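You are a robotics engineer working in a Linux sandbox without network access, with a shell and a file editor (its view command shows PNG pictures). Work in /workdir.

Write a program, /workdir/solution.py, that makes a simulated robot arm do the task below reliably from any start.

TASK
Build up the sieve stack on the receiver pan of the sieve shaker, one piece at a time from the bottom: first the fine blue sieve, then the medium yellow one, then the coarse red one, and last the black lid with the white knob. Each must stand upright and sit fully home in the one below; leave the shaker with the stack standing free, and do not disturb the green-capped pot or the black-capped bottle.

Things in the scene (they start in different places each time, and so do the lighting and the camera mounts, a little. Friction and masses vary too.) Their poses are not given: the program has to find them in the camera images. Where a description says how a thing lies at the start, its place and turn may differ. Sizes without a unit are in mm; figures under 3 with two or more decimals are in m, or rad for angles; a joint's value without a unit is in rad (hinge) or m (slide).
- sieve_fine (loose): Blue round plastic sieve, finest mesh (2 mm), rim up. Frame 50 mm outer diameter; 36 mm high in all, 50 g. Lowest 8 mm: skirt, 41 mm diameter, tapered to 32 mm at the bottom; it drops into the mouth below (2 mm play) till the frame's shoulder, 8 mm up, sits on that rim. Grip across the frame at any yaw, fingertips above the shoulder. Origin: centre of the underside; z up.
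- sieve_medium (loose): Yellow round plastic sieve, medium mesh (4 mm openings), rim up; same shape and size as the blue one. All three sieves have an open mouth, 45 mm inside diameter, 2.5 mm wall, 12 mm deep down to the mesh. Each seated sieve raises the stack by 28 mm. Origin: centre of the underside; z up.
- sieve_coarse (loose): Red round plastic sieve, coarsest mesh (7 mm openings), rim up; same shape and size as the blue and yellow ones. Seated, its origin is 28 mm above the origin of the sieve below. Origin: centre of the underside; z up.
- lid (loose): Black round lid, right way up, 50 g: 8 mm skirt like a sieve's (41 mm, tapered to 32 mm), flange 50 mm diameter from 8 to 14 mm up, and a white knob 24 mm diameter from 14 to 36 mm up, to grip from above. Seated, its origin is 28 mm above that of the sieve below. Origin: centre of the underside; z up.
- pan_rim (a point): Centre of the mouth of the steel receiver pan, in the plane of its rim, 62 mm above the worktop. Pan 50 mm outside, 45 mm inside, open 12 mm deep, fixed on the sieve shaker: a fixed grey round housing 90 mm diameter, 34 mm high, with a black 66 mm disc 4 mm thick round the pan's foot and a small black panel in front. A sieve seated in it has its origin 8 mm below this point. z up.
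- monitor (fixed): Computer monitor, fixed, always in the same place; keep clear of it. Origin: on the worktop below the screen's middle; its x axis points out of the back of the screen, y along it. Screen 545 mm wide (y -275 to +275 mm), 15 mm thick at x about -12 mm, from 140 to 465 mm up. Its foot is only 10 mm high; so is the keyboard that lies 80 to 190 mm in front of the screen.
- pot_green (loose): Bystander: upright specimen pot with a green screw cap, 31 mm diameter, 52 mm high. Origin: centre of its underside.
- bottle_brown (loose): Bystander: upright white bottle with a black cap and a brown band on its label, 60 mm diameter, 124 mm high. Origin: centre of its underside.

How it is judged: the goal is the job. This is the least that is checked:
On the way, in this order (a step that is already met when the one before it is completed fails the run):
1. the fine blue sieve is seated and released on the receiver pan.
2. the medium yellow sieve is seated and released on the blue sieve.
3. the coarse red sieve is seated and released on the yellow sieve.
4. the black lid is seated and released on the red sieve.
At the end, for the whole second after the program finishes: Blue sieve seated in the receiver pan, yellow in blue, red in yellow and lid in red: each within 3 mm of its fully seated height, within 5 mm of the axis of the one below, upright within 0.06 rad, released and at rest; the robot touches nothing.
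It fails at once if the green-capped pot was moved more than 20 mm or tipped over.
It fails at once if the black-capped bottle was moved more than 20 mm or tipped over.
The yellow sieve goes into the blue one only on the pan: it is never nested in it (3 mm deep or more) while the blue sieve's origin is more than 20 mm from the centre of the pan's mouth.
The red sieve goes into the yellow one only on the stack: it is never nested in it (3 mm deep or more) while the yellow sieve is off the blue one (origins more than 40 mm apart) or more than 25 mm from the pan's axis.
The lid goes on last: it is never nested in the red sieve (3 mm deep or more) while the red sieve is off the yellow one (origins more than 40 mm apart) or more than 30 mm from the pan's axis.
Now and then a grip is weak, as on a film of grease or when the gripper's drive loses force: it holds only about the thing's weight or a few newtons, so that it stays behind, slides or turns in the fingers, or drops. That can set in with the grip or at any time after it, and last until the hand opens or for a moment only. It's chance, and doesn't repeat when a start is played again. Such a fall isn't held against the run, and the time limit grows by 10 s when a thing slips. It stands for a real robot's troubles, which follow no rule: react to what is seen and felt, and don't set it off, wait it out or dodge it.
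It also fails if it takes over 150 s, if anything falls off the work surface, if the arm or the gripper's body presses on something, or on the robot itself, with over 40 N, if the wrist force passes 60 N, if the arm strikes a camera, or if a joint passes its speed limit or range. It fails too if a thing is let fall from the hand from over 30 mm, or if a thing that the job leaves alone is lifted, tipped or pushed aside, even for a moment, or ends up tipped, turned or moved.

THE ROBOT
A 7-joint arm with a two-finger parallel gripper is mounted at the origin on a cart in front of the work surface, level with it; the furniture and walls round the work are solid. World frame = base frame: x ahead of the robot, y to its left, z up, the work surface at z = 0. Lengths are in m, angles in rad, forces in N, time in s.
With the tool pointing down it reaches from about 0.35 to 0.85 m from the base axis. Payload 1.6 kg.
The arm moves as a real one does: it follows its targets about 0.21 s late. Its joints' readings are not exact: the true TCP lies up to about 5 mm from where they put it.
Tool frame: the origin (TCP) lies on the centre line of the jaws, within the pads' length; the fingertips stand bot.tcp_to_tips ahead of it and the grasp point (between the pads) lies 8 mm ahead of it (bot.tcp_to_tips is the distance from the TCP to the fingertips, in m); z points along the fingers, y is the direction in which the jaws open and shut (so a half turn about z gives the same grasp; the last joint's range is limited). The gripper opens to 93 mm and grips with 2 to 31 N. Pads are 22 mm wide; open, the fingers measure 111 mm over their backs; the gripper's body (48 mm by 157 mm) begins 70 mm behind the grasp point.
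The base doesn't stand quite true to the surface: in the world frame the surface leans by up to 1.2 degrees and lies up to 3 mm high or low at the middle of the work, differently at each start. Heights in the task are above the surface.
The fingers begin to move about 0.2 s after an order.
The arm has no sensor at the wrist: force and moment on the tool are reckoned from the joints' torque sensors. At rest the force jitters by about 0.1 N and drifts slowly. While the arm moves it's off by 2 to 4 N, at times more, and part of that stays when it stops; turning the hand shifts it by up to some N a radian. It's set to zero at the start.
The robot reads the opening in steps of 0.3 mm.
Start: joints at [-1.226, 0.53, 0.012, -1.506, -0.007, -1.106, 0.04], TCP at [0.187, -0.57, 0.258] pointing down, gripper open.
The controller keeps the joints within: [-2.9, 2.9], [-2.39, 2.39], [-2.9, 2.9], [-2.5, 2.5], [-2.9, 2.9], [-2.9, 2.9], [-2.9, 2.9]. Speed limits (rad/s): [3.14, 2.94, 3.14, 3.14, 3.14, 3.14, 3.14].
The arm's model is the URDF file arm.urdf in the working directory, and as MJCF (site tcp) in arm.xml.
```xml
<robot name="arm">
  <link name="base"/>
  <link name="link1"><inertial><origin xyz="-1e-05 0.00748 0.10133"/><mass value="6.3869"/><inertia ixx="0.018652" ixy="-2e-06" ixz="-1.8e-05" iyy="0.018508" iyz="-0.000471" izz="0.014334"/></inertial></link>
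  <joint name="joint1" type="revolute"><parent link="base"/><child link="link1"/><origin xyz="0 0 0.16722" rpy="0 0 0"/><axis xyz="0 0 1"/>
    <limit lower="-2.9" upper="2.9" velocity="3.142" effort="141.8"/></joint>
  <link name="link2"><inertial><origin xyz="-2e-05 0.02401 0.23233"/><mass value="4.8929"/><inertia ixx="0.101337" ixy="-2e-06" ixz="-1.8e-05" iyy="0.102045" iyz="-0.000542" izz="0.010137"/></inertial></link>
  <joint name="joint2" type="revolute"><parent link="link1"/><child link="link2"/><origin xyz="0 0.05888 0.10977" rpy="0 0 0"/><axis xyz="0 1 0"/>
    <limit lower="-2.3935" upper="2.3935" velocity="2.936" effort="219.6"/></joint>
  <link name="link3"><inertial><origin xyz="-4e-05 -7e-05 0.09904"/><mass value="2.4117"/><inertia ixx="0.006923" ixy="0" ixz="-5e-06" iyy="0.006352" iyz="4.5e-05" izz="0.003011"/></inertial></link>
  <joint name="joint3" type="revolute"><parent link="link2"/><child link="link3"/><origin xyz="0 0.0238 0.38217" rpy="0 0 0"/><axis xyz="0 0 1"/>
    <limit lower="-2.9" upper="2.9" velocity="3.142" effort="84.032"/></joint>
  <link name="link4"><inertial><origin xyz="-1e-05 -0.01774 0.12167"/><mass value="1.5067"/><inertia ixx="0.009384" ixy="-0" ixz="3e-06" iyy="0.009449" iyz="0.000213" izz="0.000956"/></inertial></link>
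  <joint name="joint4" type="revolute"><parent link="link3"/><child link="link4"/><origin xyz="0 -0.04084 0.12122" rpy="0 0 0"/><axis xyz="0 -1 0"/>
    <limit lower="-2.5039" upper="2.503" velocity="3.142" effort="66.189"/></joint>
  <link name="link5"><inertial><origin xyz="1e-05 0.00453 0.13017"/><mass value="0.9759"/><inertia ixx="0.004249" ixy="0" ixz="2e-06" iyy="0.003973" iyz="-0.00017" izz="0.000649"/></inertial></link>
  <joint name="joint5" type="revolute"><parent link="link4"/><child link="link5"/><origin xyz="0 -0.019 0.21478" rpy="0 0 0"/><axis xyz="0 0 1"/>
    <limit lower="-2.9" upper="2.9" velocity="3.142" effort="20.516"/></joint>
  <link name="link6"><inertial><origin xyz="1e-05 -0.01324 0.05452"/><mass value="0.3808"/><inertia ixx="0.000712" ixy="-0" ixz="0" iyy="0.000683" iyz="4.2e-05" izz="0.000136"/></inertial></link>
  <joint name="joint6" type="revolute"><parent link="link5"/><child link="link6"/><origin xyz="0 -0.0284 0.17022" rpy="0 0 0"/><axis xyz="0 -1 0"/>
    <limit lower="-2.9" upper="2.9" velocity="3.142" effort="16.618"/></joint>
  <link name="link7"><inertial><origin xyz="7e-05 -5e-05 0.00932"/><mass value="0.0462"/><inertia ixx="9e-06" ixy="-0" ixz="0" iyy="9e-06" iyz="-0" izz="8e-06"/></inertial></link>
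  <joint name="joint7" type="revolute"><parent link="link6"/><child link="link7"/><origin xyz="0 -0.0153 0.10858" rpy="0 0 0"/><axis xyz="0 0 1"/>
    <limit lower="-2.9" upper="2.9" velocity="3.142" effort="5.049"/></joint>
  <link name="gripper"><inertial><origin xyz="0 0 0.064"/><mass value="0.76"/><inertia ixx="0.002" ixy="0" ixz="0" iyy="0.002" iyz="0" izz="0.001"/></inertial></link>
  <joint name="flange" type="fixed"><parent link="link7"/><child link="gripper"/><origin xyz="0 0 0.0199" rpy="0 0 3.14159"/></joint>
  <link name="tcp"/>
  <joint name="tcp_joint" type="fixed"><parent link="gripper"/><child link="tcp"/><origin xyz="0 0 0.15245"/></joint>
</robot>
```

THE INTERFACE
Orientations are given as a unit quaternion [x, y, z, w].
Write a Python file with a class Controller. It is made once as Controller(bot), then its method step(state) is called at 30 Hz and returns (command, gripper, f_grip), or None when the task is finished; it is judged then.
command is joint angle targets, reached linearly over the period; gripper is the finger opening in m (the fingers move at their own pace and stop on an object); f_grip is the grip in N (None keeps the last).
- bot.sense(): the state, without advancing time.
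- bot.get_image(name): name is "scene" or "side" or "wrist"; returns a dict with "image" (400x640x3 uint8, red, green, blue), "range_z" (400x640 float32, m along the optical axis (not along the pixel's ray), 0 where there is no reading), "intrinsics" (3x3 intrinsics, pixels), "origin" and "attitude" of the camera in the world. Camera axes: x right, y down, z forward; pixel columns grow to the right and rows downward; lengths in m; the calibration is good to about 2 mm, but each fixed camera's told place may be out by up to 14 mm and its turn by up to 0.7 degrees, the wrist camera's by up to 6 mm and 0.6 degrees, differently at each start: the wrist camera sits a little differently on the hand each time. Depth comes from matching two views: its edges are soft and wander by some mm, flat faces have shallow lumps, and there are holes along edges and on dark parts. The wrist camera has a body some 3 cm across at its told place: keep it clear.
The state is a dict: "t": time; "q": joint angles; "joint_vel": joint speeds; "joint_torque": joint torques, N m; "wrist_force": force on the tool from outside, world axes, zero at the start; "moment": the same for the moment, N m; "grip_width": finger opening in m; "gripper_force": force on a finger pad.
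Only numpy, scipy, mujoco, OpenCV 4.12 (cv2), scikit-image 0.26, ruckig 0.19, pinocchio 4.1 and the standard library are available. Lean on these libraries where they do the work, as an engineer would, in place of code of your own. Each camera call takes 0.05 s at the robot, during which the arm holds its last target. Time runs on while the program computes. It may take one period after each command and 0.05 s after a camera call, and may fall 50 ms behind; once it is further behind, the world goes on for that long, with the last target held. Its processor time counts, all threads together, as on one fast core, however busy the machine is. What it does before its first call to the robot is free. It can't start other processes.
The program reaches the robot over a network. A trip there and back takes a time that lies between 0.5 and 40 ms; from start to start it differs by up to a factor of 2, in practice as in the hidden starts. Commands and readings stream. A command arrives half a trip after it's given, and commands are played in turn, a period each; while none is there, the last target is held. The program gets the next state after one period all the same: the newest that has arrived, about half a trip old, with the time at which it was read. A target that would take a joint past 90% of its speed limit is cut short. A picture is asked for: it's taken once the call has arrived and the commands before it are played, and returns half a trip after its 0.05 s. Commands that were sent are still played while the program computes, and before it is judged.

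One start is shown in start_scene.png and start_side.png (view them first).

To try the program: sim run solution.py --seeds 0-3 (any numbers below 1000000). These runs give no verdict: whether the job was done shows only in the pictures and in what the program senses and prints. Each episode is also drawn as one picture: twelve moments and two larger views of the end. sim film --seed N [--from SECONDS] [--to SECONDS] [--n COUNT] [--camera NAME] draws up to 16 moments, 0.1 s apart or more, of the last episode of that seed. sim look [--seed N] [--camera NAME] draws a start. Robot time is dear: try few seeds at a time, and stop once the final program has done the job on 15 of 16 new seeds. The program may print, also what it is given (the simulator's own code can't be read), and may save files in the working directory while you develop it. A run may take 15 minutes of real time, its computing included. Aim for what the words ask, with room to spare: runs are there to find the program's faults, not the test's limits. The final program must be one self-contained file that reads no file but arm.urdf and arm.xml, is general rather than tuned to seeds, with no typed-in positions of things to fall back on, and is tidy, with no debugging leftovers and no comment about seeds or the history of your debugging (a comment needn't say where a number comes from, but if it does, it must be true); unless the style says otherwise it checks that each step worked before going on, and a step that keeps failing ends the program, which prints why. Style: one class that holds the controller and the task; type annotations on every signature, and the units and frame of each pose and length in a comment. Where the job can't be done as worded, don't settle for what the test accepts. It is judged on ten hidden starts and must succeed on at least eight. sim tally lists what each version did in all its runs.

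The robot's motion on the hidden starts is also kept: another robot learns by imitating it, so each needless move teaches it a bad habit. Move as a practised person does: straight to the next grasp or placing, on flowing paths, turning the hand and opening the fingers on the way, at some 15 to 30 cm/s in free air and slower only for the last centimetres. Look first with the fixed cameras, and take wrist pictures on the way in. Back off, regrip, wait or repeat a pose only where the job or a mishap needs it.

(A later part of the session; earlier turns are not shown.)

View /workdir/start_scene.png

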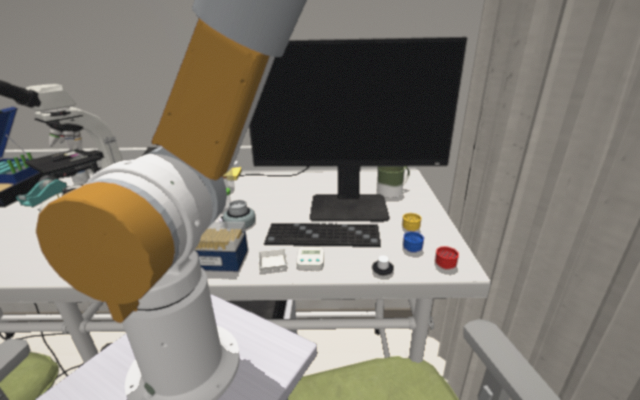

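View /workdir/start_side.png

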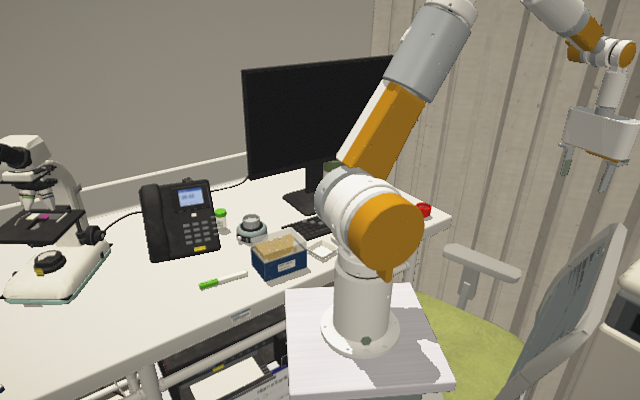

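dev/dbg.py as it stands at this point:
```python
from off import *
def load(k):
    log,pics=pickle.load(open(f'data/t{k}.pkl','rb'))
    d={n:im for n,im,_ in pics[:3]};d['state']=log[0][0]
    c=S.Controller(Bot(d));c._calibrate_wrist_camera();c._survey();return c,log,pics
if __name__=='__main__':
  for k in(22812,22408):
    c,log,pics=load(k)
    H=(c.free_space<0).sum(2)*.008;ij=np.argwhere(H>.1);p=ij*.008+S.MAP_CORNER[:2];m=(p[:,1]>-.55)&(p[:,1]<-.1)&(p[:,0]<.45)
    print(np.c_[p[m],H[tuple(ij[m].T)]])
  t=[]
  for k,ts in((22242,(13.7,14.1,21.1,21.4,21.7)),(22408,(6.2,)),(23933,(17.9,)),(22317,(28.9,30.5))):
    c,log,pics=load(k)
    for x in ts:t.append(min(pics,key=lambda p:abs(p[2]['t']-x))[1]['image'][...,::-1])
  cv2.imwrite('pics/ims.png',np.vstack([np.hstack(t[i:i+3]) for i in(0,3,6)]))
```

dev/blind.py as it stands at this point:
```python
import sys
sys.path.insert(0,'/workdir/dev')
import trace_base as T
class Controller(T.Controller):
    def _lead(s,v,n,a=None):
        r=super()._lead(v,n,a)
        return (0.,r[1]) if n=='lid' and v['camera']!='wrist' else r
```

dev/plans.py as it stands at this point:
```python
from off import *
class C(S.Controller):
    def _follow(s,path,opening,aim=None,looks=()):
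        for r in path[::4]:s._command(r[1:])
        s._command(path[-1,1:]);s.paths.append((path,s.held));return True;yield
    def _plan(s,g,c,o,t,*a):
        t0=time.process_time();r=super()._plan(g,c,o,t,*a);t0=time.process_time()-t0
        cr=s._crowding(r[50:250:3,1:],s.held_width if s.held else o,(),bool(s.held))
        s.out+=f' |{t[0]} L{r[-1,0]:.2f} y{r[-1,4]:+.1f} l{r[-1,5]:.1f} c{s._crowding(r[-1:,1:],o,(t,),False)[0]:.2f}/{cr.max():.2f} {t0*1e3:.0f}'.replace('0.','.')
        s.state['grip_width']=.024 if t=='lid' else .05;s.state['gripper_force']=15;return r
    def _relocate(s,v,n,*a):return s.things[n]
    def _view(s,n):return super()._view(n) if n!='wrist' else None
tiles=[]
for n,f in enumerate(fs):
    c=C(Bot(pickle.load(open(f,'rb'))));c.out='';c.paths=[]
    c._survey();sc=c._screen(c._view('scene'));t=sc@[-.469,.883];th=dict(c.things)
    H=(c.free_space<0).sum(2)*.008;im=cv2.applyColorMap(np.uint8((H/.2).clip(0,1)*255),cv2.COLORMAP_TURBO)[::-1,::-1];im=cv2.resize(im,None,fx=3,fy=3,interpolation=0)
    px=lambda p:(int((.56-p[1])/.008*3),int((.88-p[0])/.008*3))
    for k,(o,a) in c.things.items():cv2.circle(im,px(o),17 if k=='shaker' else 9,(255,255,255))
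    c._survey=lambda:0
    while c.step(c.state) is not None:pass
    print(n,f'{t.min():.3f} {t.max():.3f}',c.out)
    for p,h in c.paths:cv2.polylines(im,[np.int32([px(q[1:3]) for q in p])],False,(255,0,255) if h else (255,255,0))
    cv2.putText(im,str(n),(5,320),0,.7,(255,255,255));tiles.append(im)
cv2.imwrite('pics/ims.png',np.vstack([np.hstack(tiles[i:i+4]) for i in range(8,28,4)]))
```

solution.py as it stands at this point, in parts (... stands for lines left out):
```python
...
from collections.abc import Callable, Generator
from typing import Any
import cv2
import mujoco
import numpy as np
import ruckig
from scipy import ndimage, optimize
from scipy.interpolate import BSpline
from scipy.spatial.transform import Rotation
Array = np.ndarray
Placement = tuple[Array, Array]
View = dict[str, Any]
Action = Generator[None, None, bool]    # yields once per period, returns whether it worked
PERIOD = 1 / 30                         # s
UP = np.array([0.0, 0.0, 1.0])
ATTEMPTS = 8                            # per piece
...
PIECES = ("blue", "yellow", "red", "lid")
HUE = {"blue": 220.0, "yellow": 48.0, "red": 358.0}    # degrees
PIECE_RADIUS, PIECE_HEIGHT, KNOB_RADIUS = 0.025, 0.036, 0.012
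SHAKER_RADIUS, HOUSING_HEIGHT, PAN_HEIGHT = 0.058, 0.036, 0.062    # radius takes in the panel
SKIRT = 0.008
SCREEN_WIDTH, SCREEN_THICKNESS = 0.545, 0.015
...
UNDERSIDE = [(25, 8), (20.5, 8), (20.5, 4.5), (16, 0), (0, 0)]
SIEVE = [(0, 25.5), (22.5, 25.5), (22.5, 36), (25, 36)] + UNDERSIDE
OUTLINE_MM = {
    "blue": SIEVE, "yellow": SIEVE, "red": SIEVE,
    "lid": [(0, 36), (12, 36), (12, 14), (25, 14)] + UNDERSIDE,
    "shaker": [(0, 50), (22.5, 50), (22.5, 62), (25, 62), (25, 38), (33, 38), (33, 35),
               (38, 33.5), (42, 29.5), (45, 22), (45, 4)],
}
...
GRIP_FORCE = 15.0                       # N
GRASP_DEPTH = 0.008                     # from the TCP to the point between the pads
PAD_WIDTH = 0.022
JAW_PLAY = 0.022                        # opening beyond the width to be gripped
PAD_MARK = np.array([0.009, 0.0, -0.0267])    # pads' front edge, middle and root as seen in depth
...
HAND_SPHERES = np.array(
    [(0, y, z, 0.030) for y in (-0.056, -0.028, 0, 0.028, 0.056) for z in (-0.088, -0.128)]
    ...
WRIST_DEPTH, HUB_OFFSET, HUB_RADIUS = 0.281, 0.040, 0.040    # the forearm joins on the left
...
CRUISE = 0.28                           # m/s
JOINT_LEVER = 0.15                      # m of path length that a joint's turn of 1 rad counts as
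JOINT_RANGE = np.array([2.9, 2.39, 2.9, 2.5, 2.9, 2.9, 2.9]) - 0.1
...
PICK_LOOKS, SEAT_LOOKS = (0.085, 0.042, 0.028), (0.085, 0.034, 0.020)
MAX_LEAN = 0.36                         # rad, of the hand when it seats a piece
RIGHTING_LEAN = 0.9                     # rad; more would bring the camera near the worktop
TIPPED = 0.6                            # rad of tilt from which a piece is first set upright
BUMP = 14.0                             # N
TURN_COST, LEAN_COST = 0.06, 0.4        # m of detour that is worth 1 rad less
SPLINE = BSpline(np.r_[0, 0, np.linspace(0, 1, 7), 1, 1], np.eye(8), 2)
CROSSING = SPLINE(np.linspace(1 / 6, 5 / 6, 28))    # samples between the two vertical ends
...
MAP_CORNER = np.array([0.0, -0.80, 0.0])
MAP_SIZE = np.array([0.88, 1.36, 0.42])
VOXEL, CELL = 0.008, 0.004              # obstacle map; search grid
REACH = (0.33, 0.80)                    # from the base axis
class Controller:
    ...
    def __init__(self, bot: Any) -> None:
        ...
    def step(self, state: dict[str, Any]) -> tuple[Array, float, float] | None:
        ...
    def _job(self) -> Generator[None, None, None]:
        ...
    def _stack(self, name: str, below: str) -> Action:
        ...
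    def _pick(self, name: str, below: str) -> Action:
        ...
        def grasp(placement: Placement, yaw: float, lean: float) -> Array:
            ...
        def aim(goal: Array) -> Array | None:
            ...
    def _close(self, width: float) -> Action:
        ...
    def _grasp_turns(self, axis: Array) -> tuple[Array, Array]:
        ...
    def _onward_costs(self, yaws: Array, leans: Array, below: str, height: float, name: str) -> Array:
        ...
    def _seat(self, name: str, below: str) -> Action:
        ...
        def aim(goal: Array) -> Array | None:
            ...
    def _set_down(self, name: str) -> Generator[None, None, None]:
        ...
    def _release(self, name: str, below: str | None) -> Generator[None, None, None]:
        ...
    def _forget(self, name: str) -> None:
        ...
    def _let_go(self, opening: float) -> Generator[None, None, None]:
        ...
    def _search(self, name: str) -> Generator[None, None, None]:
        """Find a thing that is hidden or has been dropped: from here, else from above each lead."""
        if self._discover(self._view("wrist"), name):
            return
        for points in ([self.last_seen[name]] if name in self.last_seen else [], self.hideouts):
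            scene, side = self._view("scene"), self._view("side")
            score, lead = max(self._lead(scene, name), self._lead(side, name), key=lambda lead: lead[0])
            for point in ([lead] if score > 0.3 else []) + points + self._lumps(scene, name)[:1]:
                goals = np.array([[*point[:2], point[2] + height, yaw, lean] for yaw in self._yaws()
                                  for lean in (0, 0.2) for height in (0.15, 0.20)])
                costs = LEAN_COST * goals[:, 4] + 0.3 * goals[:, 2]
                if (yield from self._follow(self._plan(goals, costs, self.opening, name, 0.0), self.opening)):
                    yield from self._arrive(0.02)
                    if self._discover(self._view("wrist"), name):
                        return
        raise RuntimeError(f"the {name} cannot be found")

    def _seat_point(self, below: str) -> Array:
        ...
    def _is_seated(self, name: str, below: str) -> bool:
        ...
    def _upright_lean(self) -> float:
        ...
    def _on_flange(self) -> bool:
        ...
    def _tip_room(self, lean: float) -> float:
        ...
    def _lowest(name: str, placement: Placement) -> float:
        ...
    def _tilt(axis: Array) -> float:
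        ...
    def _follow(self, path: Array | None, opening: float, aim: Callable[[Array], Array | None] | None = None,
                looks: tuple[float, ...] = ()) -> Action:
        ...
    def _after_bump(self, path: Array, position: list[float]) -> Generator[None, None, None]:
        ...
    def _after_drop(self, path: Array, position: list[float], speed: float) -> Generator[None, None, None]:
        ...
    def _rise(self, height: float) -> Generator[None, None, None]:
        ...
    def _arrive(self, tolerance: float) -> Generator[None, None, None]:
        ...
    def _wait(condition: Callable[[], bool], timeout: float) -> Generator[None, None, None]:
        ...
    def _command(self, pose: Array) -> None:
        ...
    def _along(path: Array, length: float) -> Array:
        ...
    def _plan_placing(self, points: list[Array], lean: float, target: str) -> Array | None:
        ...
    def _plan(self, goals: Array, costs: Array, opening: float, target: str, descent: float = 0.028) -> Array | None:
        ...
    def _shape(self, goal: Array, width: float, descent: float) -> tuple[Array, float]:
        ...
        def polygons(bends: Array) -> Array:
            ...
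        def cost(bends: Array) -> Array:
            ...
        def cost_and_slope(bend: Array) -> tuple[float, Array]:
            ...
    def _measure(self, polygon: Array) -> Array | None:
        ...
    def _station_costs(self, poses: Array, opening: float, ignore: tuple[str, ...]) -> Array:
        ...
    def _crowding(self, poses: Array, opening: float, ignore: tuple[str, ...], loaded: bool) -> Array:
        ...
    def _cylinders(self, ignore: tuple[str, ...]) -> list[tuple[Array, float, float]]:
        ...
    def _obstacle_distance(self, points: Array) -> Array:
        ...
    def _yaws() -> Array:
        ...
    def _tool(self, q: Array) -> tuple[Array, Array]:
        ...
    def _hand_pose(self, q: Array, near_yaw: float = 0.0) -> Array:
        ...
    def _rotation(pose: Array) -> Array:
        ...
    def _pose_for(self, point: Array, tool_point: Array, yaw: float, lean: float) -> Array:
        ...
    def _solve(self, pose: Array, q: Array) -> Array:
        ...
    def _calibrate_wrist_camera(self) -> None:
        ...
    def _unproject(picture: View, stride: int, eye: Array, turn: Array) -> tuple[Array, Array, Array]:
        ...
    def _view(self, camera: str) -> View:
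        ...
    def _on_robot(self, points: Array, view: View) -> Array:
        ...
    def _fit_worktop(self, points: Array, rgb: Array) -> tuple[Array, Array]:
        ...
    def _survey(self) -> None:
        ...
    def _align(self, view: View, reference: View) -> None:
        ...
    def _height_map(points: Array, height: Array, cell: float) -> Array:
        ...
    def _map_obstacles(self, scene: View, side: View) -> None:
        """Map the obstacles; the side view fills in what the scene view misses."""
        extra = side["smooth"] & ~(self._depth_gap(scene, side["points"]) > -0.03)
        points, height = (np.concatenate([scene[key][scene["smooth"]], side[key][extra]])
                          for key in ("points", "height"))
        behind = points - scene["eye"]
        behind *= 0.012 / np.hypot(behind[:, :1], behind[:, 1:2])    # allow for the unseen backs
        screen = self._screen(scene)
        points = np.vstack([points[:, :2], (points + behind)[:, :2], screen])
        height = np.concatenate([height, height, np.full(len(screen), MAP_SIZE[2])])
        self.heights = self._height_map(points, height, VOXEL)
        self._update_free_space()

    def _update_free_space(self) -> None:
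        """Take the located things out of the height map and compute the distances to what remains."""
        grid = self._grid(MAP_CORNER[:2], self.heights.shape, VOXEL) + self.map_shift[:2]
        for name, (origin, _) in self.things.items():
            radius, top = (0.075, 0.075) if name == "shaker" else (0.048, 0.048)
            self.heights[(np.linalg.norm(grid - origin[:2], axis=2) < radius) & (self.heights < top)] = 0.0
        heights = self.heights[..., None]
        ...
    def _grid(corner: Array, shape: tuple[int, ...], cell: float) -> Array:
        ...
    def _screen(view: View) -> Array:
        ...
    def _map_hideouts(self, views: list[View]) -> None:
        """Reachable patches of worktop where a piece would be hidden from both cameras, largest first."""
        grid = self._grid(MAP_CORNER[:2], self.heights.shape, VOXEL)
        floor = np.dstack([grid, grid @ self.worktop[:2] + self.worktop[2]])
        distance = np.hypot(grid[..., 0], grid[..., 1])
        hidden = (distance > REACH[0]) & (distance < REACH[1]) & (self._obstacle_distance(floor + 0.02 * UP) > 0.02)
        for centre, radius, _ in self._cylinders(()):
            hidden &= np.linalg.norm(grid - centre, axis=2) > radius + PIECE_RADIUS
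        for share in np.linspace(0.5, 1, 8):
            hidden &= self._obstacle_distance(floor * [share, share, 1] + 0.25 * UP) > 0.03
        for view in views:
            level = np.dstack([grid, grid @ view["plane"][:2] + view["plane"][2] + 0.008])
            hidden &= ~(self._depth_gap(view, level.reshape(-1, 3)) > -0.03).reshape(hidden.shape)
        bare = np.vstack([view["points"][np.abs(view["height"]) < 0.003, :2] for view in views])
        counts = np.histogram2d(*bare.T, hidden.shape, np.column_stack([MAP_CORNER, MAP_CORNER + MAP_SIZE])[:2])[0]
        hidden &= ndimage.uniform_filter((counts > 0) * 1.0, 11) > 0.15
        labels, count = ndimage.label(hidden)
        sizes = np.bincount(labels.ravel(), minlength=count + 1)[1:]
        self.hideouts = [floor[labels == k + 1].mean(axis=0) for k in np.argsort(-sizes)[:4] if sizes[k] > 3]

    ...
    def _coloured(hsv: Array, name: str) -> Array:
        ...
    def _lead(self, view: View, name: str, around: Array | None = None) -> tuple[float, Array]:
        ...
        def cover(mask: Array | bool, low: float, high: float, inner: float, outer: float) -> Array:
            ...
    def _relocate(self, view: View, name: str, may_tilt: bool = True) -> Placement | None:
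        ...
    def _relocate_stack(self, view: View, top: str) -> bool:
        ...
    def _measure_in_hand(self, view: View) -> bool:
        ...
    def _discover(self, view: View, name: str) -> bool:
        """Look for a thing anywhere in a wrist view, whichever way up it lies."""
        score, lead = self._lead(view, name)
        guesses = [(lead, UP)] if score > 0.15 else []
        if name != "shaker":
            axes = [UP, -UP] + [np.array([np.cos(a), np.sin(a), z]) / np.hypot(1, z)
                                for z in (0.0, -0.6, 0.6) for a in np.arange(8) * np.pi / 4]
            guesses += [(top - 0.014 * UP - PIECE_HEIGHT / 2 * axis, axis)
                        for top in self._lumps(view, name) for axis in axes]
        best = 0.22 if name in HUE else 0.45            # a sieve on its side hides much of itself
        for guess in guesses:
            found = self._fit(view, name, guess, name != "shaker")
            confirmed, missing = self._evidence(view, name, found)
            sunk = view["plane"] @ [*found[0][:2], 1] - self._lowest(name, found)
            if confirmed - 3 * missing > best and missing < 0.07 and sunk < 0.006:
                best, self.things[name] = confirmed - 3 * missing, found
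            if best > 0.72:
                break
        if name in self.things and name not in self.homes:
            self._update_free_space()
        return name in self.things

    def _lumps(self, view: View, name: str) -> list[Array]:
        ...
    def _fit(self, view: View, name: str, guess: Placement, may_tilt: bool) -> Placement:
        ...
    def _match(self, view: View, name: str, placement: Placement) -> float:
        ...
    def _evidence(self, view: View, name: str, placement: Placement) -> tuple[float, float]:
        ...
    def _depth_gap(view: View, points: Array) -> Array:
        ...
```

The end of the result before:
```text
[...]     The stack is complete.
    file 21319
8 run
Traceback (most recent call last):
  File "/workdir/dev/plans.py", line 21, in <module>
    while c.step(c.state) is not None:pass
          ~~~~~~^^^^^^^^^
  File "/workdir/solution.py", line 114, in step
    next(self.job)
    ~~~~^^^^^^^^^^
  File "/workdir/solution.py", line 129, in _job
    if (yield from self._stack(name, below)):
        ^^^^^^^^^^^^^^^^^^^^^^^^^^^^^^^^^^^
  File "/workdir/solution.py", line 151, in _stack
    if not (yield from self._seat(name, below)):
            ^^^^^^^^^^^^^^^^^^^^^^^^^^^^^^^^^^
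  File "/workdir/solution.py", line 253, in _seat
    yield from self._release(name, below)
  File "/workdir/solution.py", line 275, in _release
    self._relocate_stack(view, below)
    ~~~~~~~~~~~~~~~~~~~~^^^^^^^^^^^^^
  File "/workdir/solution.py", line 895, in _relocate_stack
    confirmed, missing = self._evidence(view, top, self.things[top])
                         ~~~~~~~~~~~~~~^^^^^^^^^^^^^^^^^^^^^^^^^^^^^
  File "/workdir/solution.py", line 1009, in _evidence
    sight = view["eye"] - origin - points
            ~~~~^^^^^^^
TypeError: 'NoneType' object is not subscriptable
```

```bash
cd /workdir; sim film --seed 8 --from 19.5 --to 24 --n 8 --camera side; cat > dev/dbg7.py <<'E'
from dbg import *
c,log,pics=load(22812);print(c.hideouts)
for l in log:
    if 22.0<l[0]['t']<23.1:print(round(l[0]['t'],2),l[1],l[0]['wrist_force'])
E
python dev/dbg7.py | awk 'NR==1||NR%3==0'
```

View /workdir/pics/part_3_8.png

```text
picture: /workdir/pics/part_3_8.png
[array([ 0.493,  0.372, -0.002]), array([ 0.359,  0.186, -0.001]), array([ 0.64 ,  0.439, -0.002]), array([ 0.505, -0.19 ,  0.003])]
22.06 [ 0.423  0.317  0.152 -1.545 -0.027] [-0.81   0.376  0.259]
22.16 [ 0.441  0.332  0.151 -1.652 -0.02 ] [-0.885 -0.407  0.511]
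22.26 [ 0.454  0.342  0.15  -1.726 -0.015] [-1.502  1.949 -0.161]
22.36 [ 0.464  0.349  0.15  -1.781 -0.011] [-0.052  2.372 -0.984]
22.46 [ 0.473  0.356  0.149 -1.834 -0.008] [-0.503  3.079 -0.884]
22.56 [ 0.452  0.34   0.15  -1.714 -0.016] [ -8.432 -12.507   1.445]
22.66 [ 0.444  0.334  0.151 -1.667 -0.019] [-15.272 -23.864   8.406]
22.76 [ 0.437  0.328  0.151 -1.628 -0.021] [ 2.704 -6.79   3.389]
22.86 [ 0.433  0.325  0.151 -1.605 -0.023] [-1.384  2.385  0.518]
22.96 [ 0.432  0.325  0.151 -1.601 -0.023] [-1.885  1.751  1.146]
23.06 [ 0.43   0.324  0.151 -1.589 -0.024] [-1.85   2.738  0.702]
```

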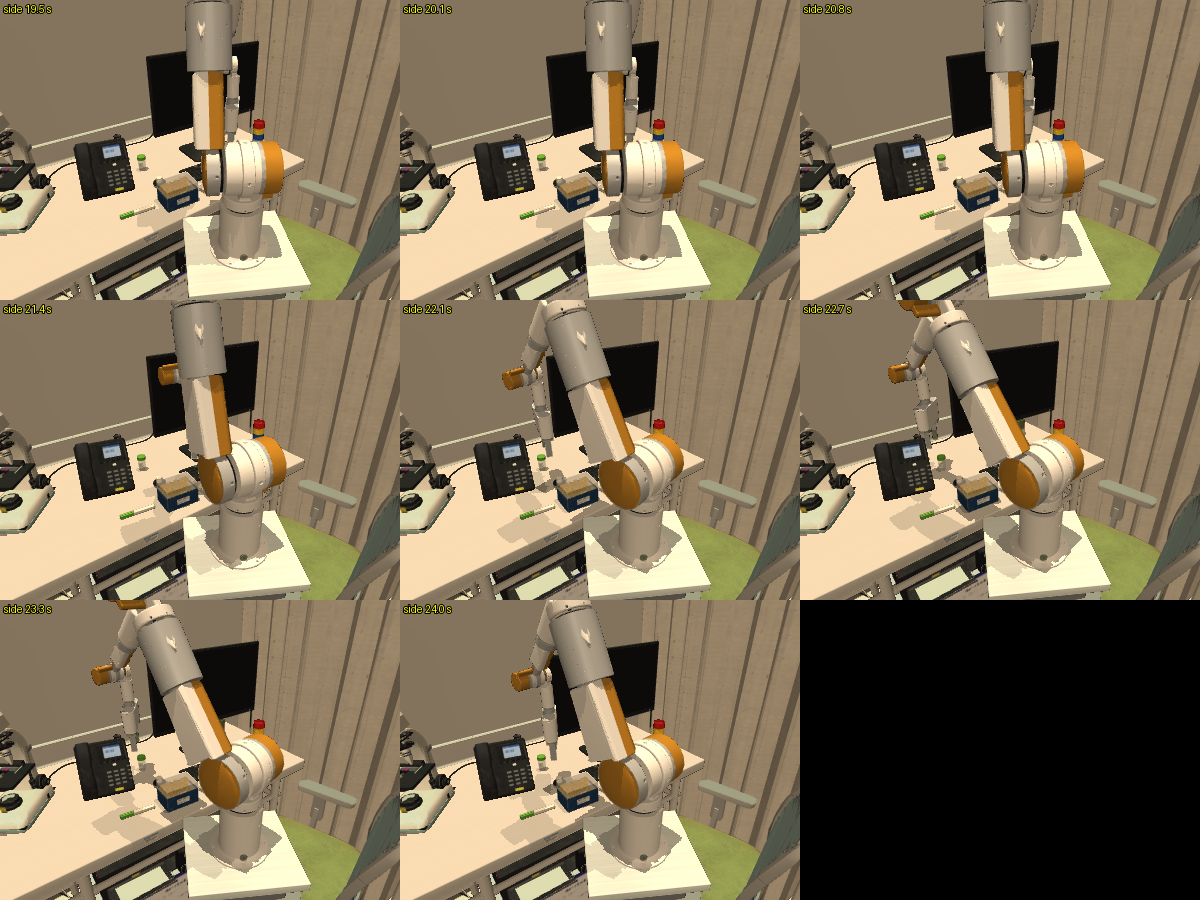

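```bash
cd /workdir; python - <<'E'
s=open('solution.py').read()
def rep(a,b):
    global s
    assert s.count(a)==1,a
    s=s.replace(a,b)
def between(a,b,new):
    global s
    i=s.index(a);j=s.index(b,i);s=s[:i]+new+s[j:]
between('        extra = side["smooth"]',"        self._update_free_space()\n\n    def _update",'''        screen = self._screen(scene)
        layers = [self._height_map(screen, np.full(len(screen), MAP_SIZE[2]), VOXEL)]
        unseen = ~(self._depth_gap(scene, side["points"]) > -0.03)
        for view, chosen in ((scene, scene["smooth"]), (side, side["smooth"] & unseen)):
            chosen = chosen & (view["height"] > 0.007)
            points, height = view["points"][chosen, :2], view["height"][chosen]
            away = points - view["eye"][:2]
            away /= np.linalg.norm(away, axis=1, keepdims=True)
            # Things go on behind their visible faces, tall ones further: (depth, least height), m.
            for depth, least in ((0.0, 0.0), (0.012, 0.0), (0.026, 0.11), (0.040, 0.11)):
                layers.append(self._height_map(points + depth * away, height * (height > least), VOXEL))
        self.heights = np.max(layers, axis=0)
''')
rep("self.hideouts = [floor[labels == k + 1].mean(axis=0) for k in np.argsort(-sizes)[:4] if sizes[k] > 3]",'''patches = [floor[labels == k + 1].mean(axis=0) for k in np.flatnonzero(sizes > 3)]
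        self.hideouts = sorted(patches, key=np.linalg.norm)[:4]''')
rep("both cameras, largest first.","both cameras, nearest first.")
between("        for points in ([self.last_seen","                goals = np.array([[*point",'''        for lost in (True, False) if name in self.last_seen else (False,):
            scene, side = self._view("scene"), self._view("side")
            score, lead = max(self._lead(scene, name), self._lead(side, name), key=lambda lead: lead[0])
            points = [self.last_seen[name]] if lost else self.hideouts
            for point in ([lead] if score > 0.3 else []) + points + self._lumps(scene, name)[:1]:
''')
rep("[[*point[:2], point[2] + height, yaw, lean] for yaw in self._yaws()\n                                  for lean in (0, 0.2) for height in (0.15, 0.20)]","[[*(share * point[:2]), LOOKOUT, yaw, lean] for yaw in self._yaws()\n                                  for lean in (0, 0.2) for share in (1.0, 0.9)]")
rep("costs = LEAN_COST * goals[:, 4] + 0.3 * goals[:, 2]","costs = LEAN_COST * goals[:, 4] + np.linalg.norm(goals[:, :2] - point[:2], axis=1)")
rep("BUMP =","LOOKOUT = 0.22                          # m, the TCP's height when searching\nBUMP =")
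open('solution.py','w').write(s)
E
sed -i 's/    def _view(s,n):/    def _relocate_stack(s,*a):return True\n    def _view(s,n):/' dev/plans.py
OPENBLAS_NUM_THREADS=1 python dev/plans.py | grep -v complete | sed -E 's/ L\.[0-9]+//g; s/ [0-9]+ \|/ |/g' | cut -c1-220
sim run dev/blind.py --seeds 8 | grep -vE "hand True|see shaker" | sed -n '1,2p;/SEAT red/,$p'| cut -c1-150
```

```text
0 -0.553 0.007  |b y-1.5 l.1 c.00/.00 |s y-2.0 l.1 c.00/.00 |y y-2.1 l.1 c.00/.00 |b y-2.1 l.1 c.00/.00 |r y-2.0 l.1 c.00/.00 |y y-2.0 l.1 c.00/.00 |l y-2.0 l.1 c.00/.00 |r y-2.0 l.1 c.00/.00 47
1 -0.569 -0.005  |b y-1.2 l.0 c.00/.72 |s y-1.2 l.0 c.00/.00 |y y-1.2 l.0 c.00/.02 |b y-1.2 l.0 c.00/.00 |r y-1.2 l.0 c.00/.00 |y y-1.2 l.0 c.00/.00 |l y-1.2 l.0 c.00/.00 |r y-1.2 l.0 c.00/.00 6
2 -0.551 0.013  |b y-1.2 l.0 c.00/.52 |s y-1.2 l.0 c.00/.00 |y y-1.2 l.0 c.00/.00 |b y-1.2 l.0 c.00/.00 |r y-2.3 l.1 c.00/.00 |y y-2.0 l.1 c.00/.00 |l y-2.0 l.0 c.00/.00 |r y-2.0 l.0 c.00/.00 6
3 -0.573 -0.009  |b y-1.2 l.0 c.00/.00 |s y-1.2 l.0 c.00/.00 |y y-.0 l.0 c.00/.00 |b y-.0 l.0 c.00/.00 |r y+.1 l.0 c.00/.00 |y y-.0 l.0 c.00/.00 |l y-.5 l.0 c.00/.02 |r y-.5 l-.0 c.00/.00 53
4 -0.562 0.010  |b y-2.1 l.1 c.00/.45 |s y-2.1 l.1 c.00/.00 |y y-2.7 l.1 c.00/.00 |b y-2.7 l.1 c.00/.00 |r y-2.1 l.1 c.00/.00 |y y-2.1 l.1 c.00/.00 |l y-2.1 l.1 c.00/.01 |r y-2.1 l.1 c.00/.00 30
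5 -0.563 0.009  |b y-1.2 l.0 c.00/.39 |s y-1.2 l.0 c.00/.00 |y y-.5 l.0 c.00/.00 |b y-.5 l-.0 c.00/.00 |r y-.5 l.0 c.02/.00 |y y-.5 l-.0 c.00/.00 |l y-.5 l.0 c.00/.00 |r y-.5 l-.0 c.00/.00 19
6 -0.567 0.001  |b y-1.2 l.0 c.00/.00 |s y-1.2 l.0 c.00/.00 |y y-1.2 l.0 c.00/.01 |b y-1.2 l.0 c.00/.00 |r y-2.0 l.0 c.00/.00 |y y-2.0 l.0 c.00/.00 |l y-2.0 l.0 c.00/.00 |r y-2.0 l.0 c.00/.00 6
7 -0.565 -0.001  |b y-1.1 l.0 c.00/.00 |s y-.9 l.0 c.01/.00 |y y-.9 l.0 c.00/.00 |b y-.9 l.0 c.00/.00 |r y-.9 l.0 c.00/.02 |y y-.9 l.0 c.00/.00 |l y-.9 l.0 c.00/.00 |r y-.9 l.0 c.00/.00 27
8 -0.574 0.010  |b y-1.2 l.0 c.00/.00 |s y-1.2 l.0 c.00/.00 |y y-1.2 l.0 c.00/.00 |b y-1.2 l.0 c.00/.00 |r y+3.1 l.1 c.03/.05 |y y+2.1 l.1 c.00/.00 |l y+2.1 l.0 c.00/.00 |r y+2.1 l.0 c.00/.00 20
9 -0.565 -0.001  |b y-1.2 l.2 c.00/.02 |s y-2.4 l.2 c.00/.00 |y y-2.4 l.2 c.00/.00 |b y-2.4 l.2 c.00/.00 |r y-2.1 l.2 c.18/.01 |y y-2.4 l.2 c.00/.01 |l y-2.4 l.2 c.00/.00 |r y-2.4 l.2 c.00/.00 33
10 -0.586 -0.002  |b y-1.2 l.0 c.00/1.48 |s y-1.2 l.0 c.00/.00 |y y-.2 l.0 c.00/.00 |b y-.2 l.0 c.00/.00 |r y-.2 l.0 c.00/.00 |y y-.2 l.0 c.00/.00 |l y-.2 l.0 c.00/.00 |r y-.2 l.0 c.00/.00 5
11 -0.571 0.009  |b y-1.1 l.0 c.00/.00 |s y-1.1 l.0 c.00/.00 |y y-1.1 l.0 c.00/.01 |b y-1.1 l.0 c.00/.00 |r y-1.1 l.0 c.00/.04 |y y-1.1 l.0 c.00/.00 |l y-1.1 l.0 c.00/.15 |r y-1.1 l.0 c.00/.00 23
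12 -0.562 0.002  |b y-1.5 l.0 c.00/.00 |s y-1.5 l-.0 c.00/.00 |y y-1.4 l.0 c.00/.00 |b y-1.4 l.0 c.00/.00 |r y-1.1 l.0 c.00/.00 |y y-1.1 l.0 c.00/.00 |l y-1.1 l.0 c.00/.00 |r y-1.1 l.0 c.00/.00 6
13 -0.571 0.009  |b y-1.1 l.1 c.00/.00 |s y+2.7 l.1 c.03/.00 |y y+2.1 l.1 c.00/.05 |b y+2.7 l.1 c.00/.00 |r y+2.1 l.1 c.06/.07 |y y+3.1 l.1 c.00/.00 |l y+2.2 l.1 c.00/.00 |r y+2.7 l.1 c.00/.00 48
14 -0.548 0.016  |b y-1.1 l.0 c.00/.52 |s y-.9 l.0 c.00/.00 |y y-.9 l.0 c.00/.05 |b y-.9 l.0 c.00/.00 |r y-1.4 l.0 c.01/.02 |y y-.9 l.0 c.00/.00 |l y-2.6 l.3 c.00/.10 |r y-2.0 l.3 c.00/.16 53
15 -0.576 -0.008  |b y-2.4 l.2 c.00/.00 |s y-2.6 l.2 c.00/.00 |y y-2.6 l.2 c.00/.00 |b y-2.6 l.2 c.00/.00 |r y-2.0 l.3 c.05/.05 |y y-2.4 l.3 c.00/.05 |l y-2.4 l.2 c.00/.00 |r y-2.6 l.2 c.00/.00 15
16 -0.555 0.009  |b y-1.5 l.0 c.00/.00 |s y-2.0 l-.0 c.00/.00 |y y-1.8 l.0 c.00/.00 |b y-2.0 l.0 c.00/.00 |r y-2.0 l.0 c.00/.00 |y y-2.0 l.0 c.00/.00 |l y-2.1 l.3 c.00/.02 |r y-2.1 l.3 c.00/.00 24
17 -0.563 0.005  |b y-1.2 l.0 c.00/.36 |s y-.8 l.0 c.00/.00 |y y-.2 l.0 c.00/.03 |b y-.6 l.0 c.00/.00 |r y-2.0 l.3 c.00/.04 |y y-2.0 l.3 c.00/.00 |l y-1.5 l.0 c.00/.00 |r y-.8 l-.0 c.00/.00 19
18 -0.577 -0.005  |b y-1.1 l.0 c.00/.00 |s y-1.1 l.0 c.05/.03 |y y-1.1 l.0 c.00/.06 |b y-1.1 l.0 c.03/.03 |r y-2.7 l.3 c.00/.06 |y y+2.8 l.3 c.00/.30 |l y+2.1 l.0 c.00/.01 |r y+2.2 l.0 c.00/.00 28
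19 -0.548 0.016  |b y-1.1 l.0 c.00/.46 |s y-.9 l.0 c.00/.00 |y y-2.1 l.2 c.00/.05 |b y-2.0 l.2 c.00/.00 |r y-2.0 l.1 c.00/.00 |y y-2.0 l.1 c.00/.00 |l y-2.0 l.1 c.00/.00 |r y-2.0 l.1 c.00/.00 6
20 -0.571 0.001  |b y-.3 l.0 c.00/.00 |s y-.5 l.0 c.00/.00 |y y-.5 l.0 c.00/.01 |b y-.5 l-.0 c.00/.00 |r y-.5 l.0 c.00/.01 |y y-.5 l-.0 c.00/.00 |l y-.5 l.0 c.00/.03 |r y-.5 l-.0 c.00/.00 28
21 -0.580 -0.000  |b y-1.4 l.0 c.01/.00 |s y-1.7 l.0 c.00/.00 |y y-1.8 l.0 c.00/.00 |b y-1.8 l.0 c.00/.00 |r y-2.3 l.0 c.00/.00 |y y-2.3 l.0 c.00/.00 |l y-2.1 l.0 c.00/.00 |r y-2.1 l.0 c.00/.00 5
22 -0.574 0.010  |b y-1.8 l.0 c.00/.09 |s y-1.8 l.0 c.00/.00 |y y-1.5 l.0 c.00/.00 |b y-1.5 l-.0 c.00/.00 |r y-1.4 l.0 c.00/.01 |y y-1.4 l.0 c.00/.00 |l y-1.4 l.0 c.00/.00 |r y-1.4 l.0 c.00/.00 6
23 -0.557 0.007  |b y-1.2 l.2 c.00/.38 |s y-2.6 l.2 c.00/.00 |y y-2.6 l.2 c.00/.00 |b y-2.6 l.2 c.00/.00 |r y-2.1 l.3 c.17/.17 |y y-2.4 l.3 c.00/.17 |l y-2.4 l.2 c.00/.01 |r y-2.6 l.2 c.00/.00 28
24 -0.547 0.017  |b y+.7 l.1 c.00/.01 |s y+2.5 l.1 c.05/.03 |y y+1.3 l.2 c.04/.07 |b y+3.0 l.2 c.00/.04 |r y+2.2 l.1 c.00/.00 |y y+2.7 l.1 c.00/.00 |l y+2.2 l.1 c.00/.01 |r y+2.7 l.1 c.00/.00 29
25 -0.573 -0.009  |b y-1.5 l.0 c.00/.00 |s y-2.0 l-.0 c.01/.00 |y y-2.3 l.0 c.00/.00 |b y-2.3 l.0 c.00/.00 |r y-2.3 l.0 c.00/.00 |y y-2.3 l.0 c.00/.00 |l y-2.0 l.0 c.00/.00 |r y-2.1 l.0 c.00/.00 5
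26 -0.559 0.021  |b y-2.4 l.1 c.00/.00 |s y-2.4 l.1 c.00/.00 |y y-2.4 l.1 c.00/.00 |b y-2.4 l.1 c.00/.00 |r y-2.0 l.1 c.02/.03 |y y-2.4 l.1 c.00/.02 |l y-2.4 l.1 c.00/.00 |r y-2.4 l.1 c.00/.00 19
27 -0.561 0.007  |b y-1.7 l.0 c.00/.00 |s y-1.4 l-.0 c.00/.00 |y y-1.4 l.0 c.00/.04 |b y-1.4 l.0 c.00/.00 |r y-1.4 l.0 c.00/.03 |y y-1.4 l.0 c.00/.00 |l y-2.4 l.2 c.01/.14 |r y-2.0 l.2 c.00/.01 20
seed 8: ran (31.78 s, 0.81 s of it while the program computed)
  peaks (forces smoothed over 0.04 s; joint_speed as a share of its limit): {'wrist_N': 14.22, 'joint_speed': 0.28}
     20.2 SEAT red True [-0.2  0.1  0.1]
     20.2 discover lid None
     20.2 plan lid len=0.50 zmax=0.220 yaw=-1.80 lean=0.00 crowd=0.00/0.00 cpu=0.008
     23.6 discover lid (array([0.347, 0.242, 0.001]), array([0.015, 0.011, 1.   ]))
     23.6 plan lid len=0.19 zmax=0.220 yaw=-1.80 lean=0.00 crowd=0.00/0.00 cpu=0.008
     24.5 see lid [0.347 0.242 0.   ] d=[ 0.2 -0.2 -0.2] tilt=0.015 m=0.96
     25.9 plan red len=0.61 zmax=0.224 yaw=-1.80 lean=0.01 crowd=0.00/0.00 cpu=0.004
     28.4 see red [ 0.581 -0.206  0.109] d=[0.  0.2 0.2] tilt=0.000 m=1.00
     29.6 see lid [ 0.581 -0.206  0.137] d=[ 0.1  0.2 -0. ] tilt=0.021 m=0.97
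     29.6 SEAT lid True [ 0.1  0.5 -0.1]
    The stack is complete.
    file 22812
seed 8 drawn, picture: /workdir/pics/film_66_8.png
1 run
```

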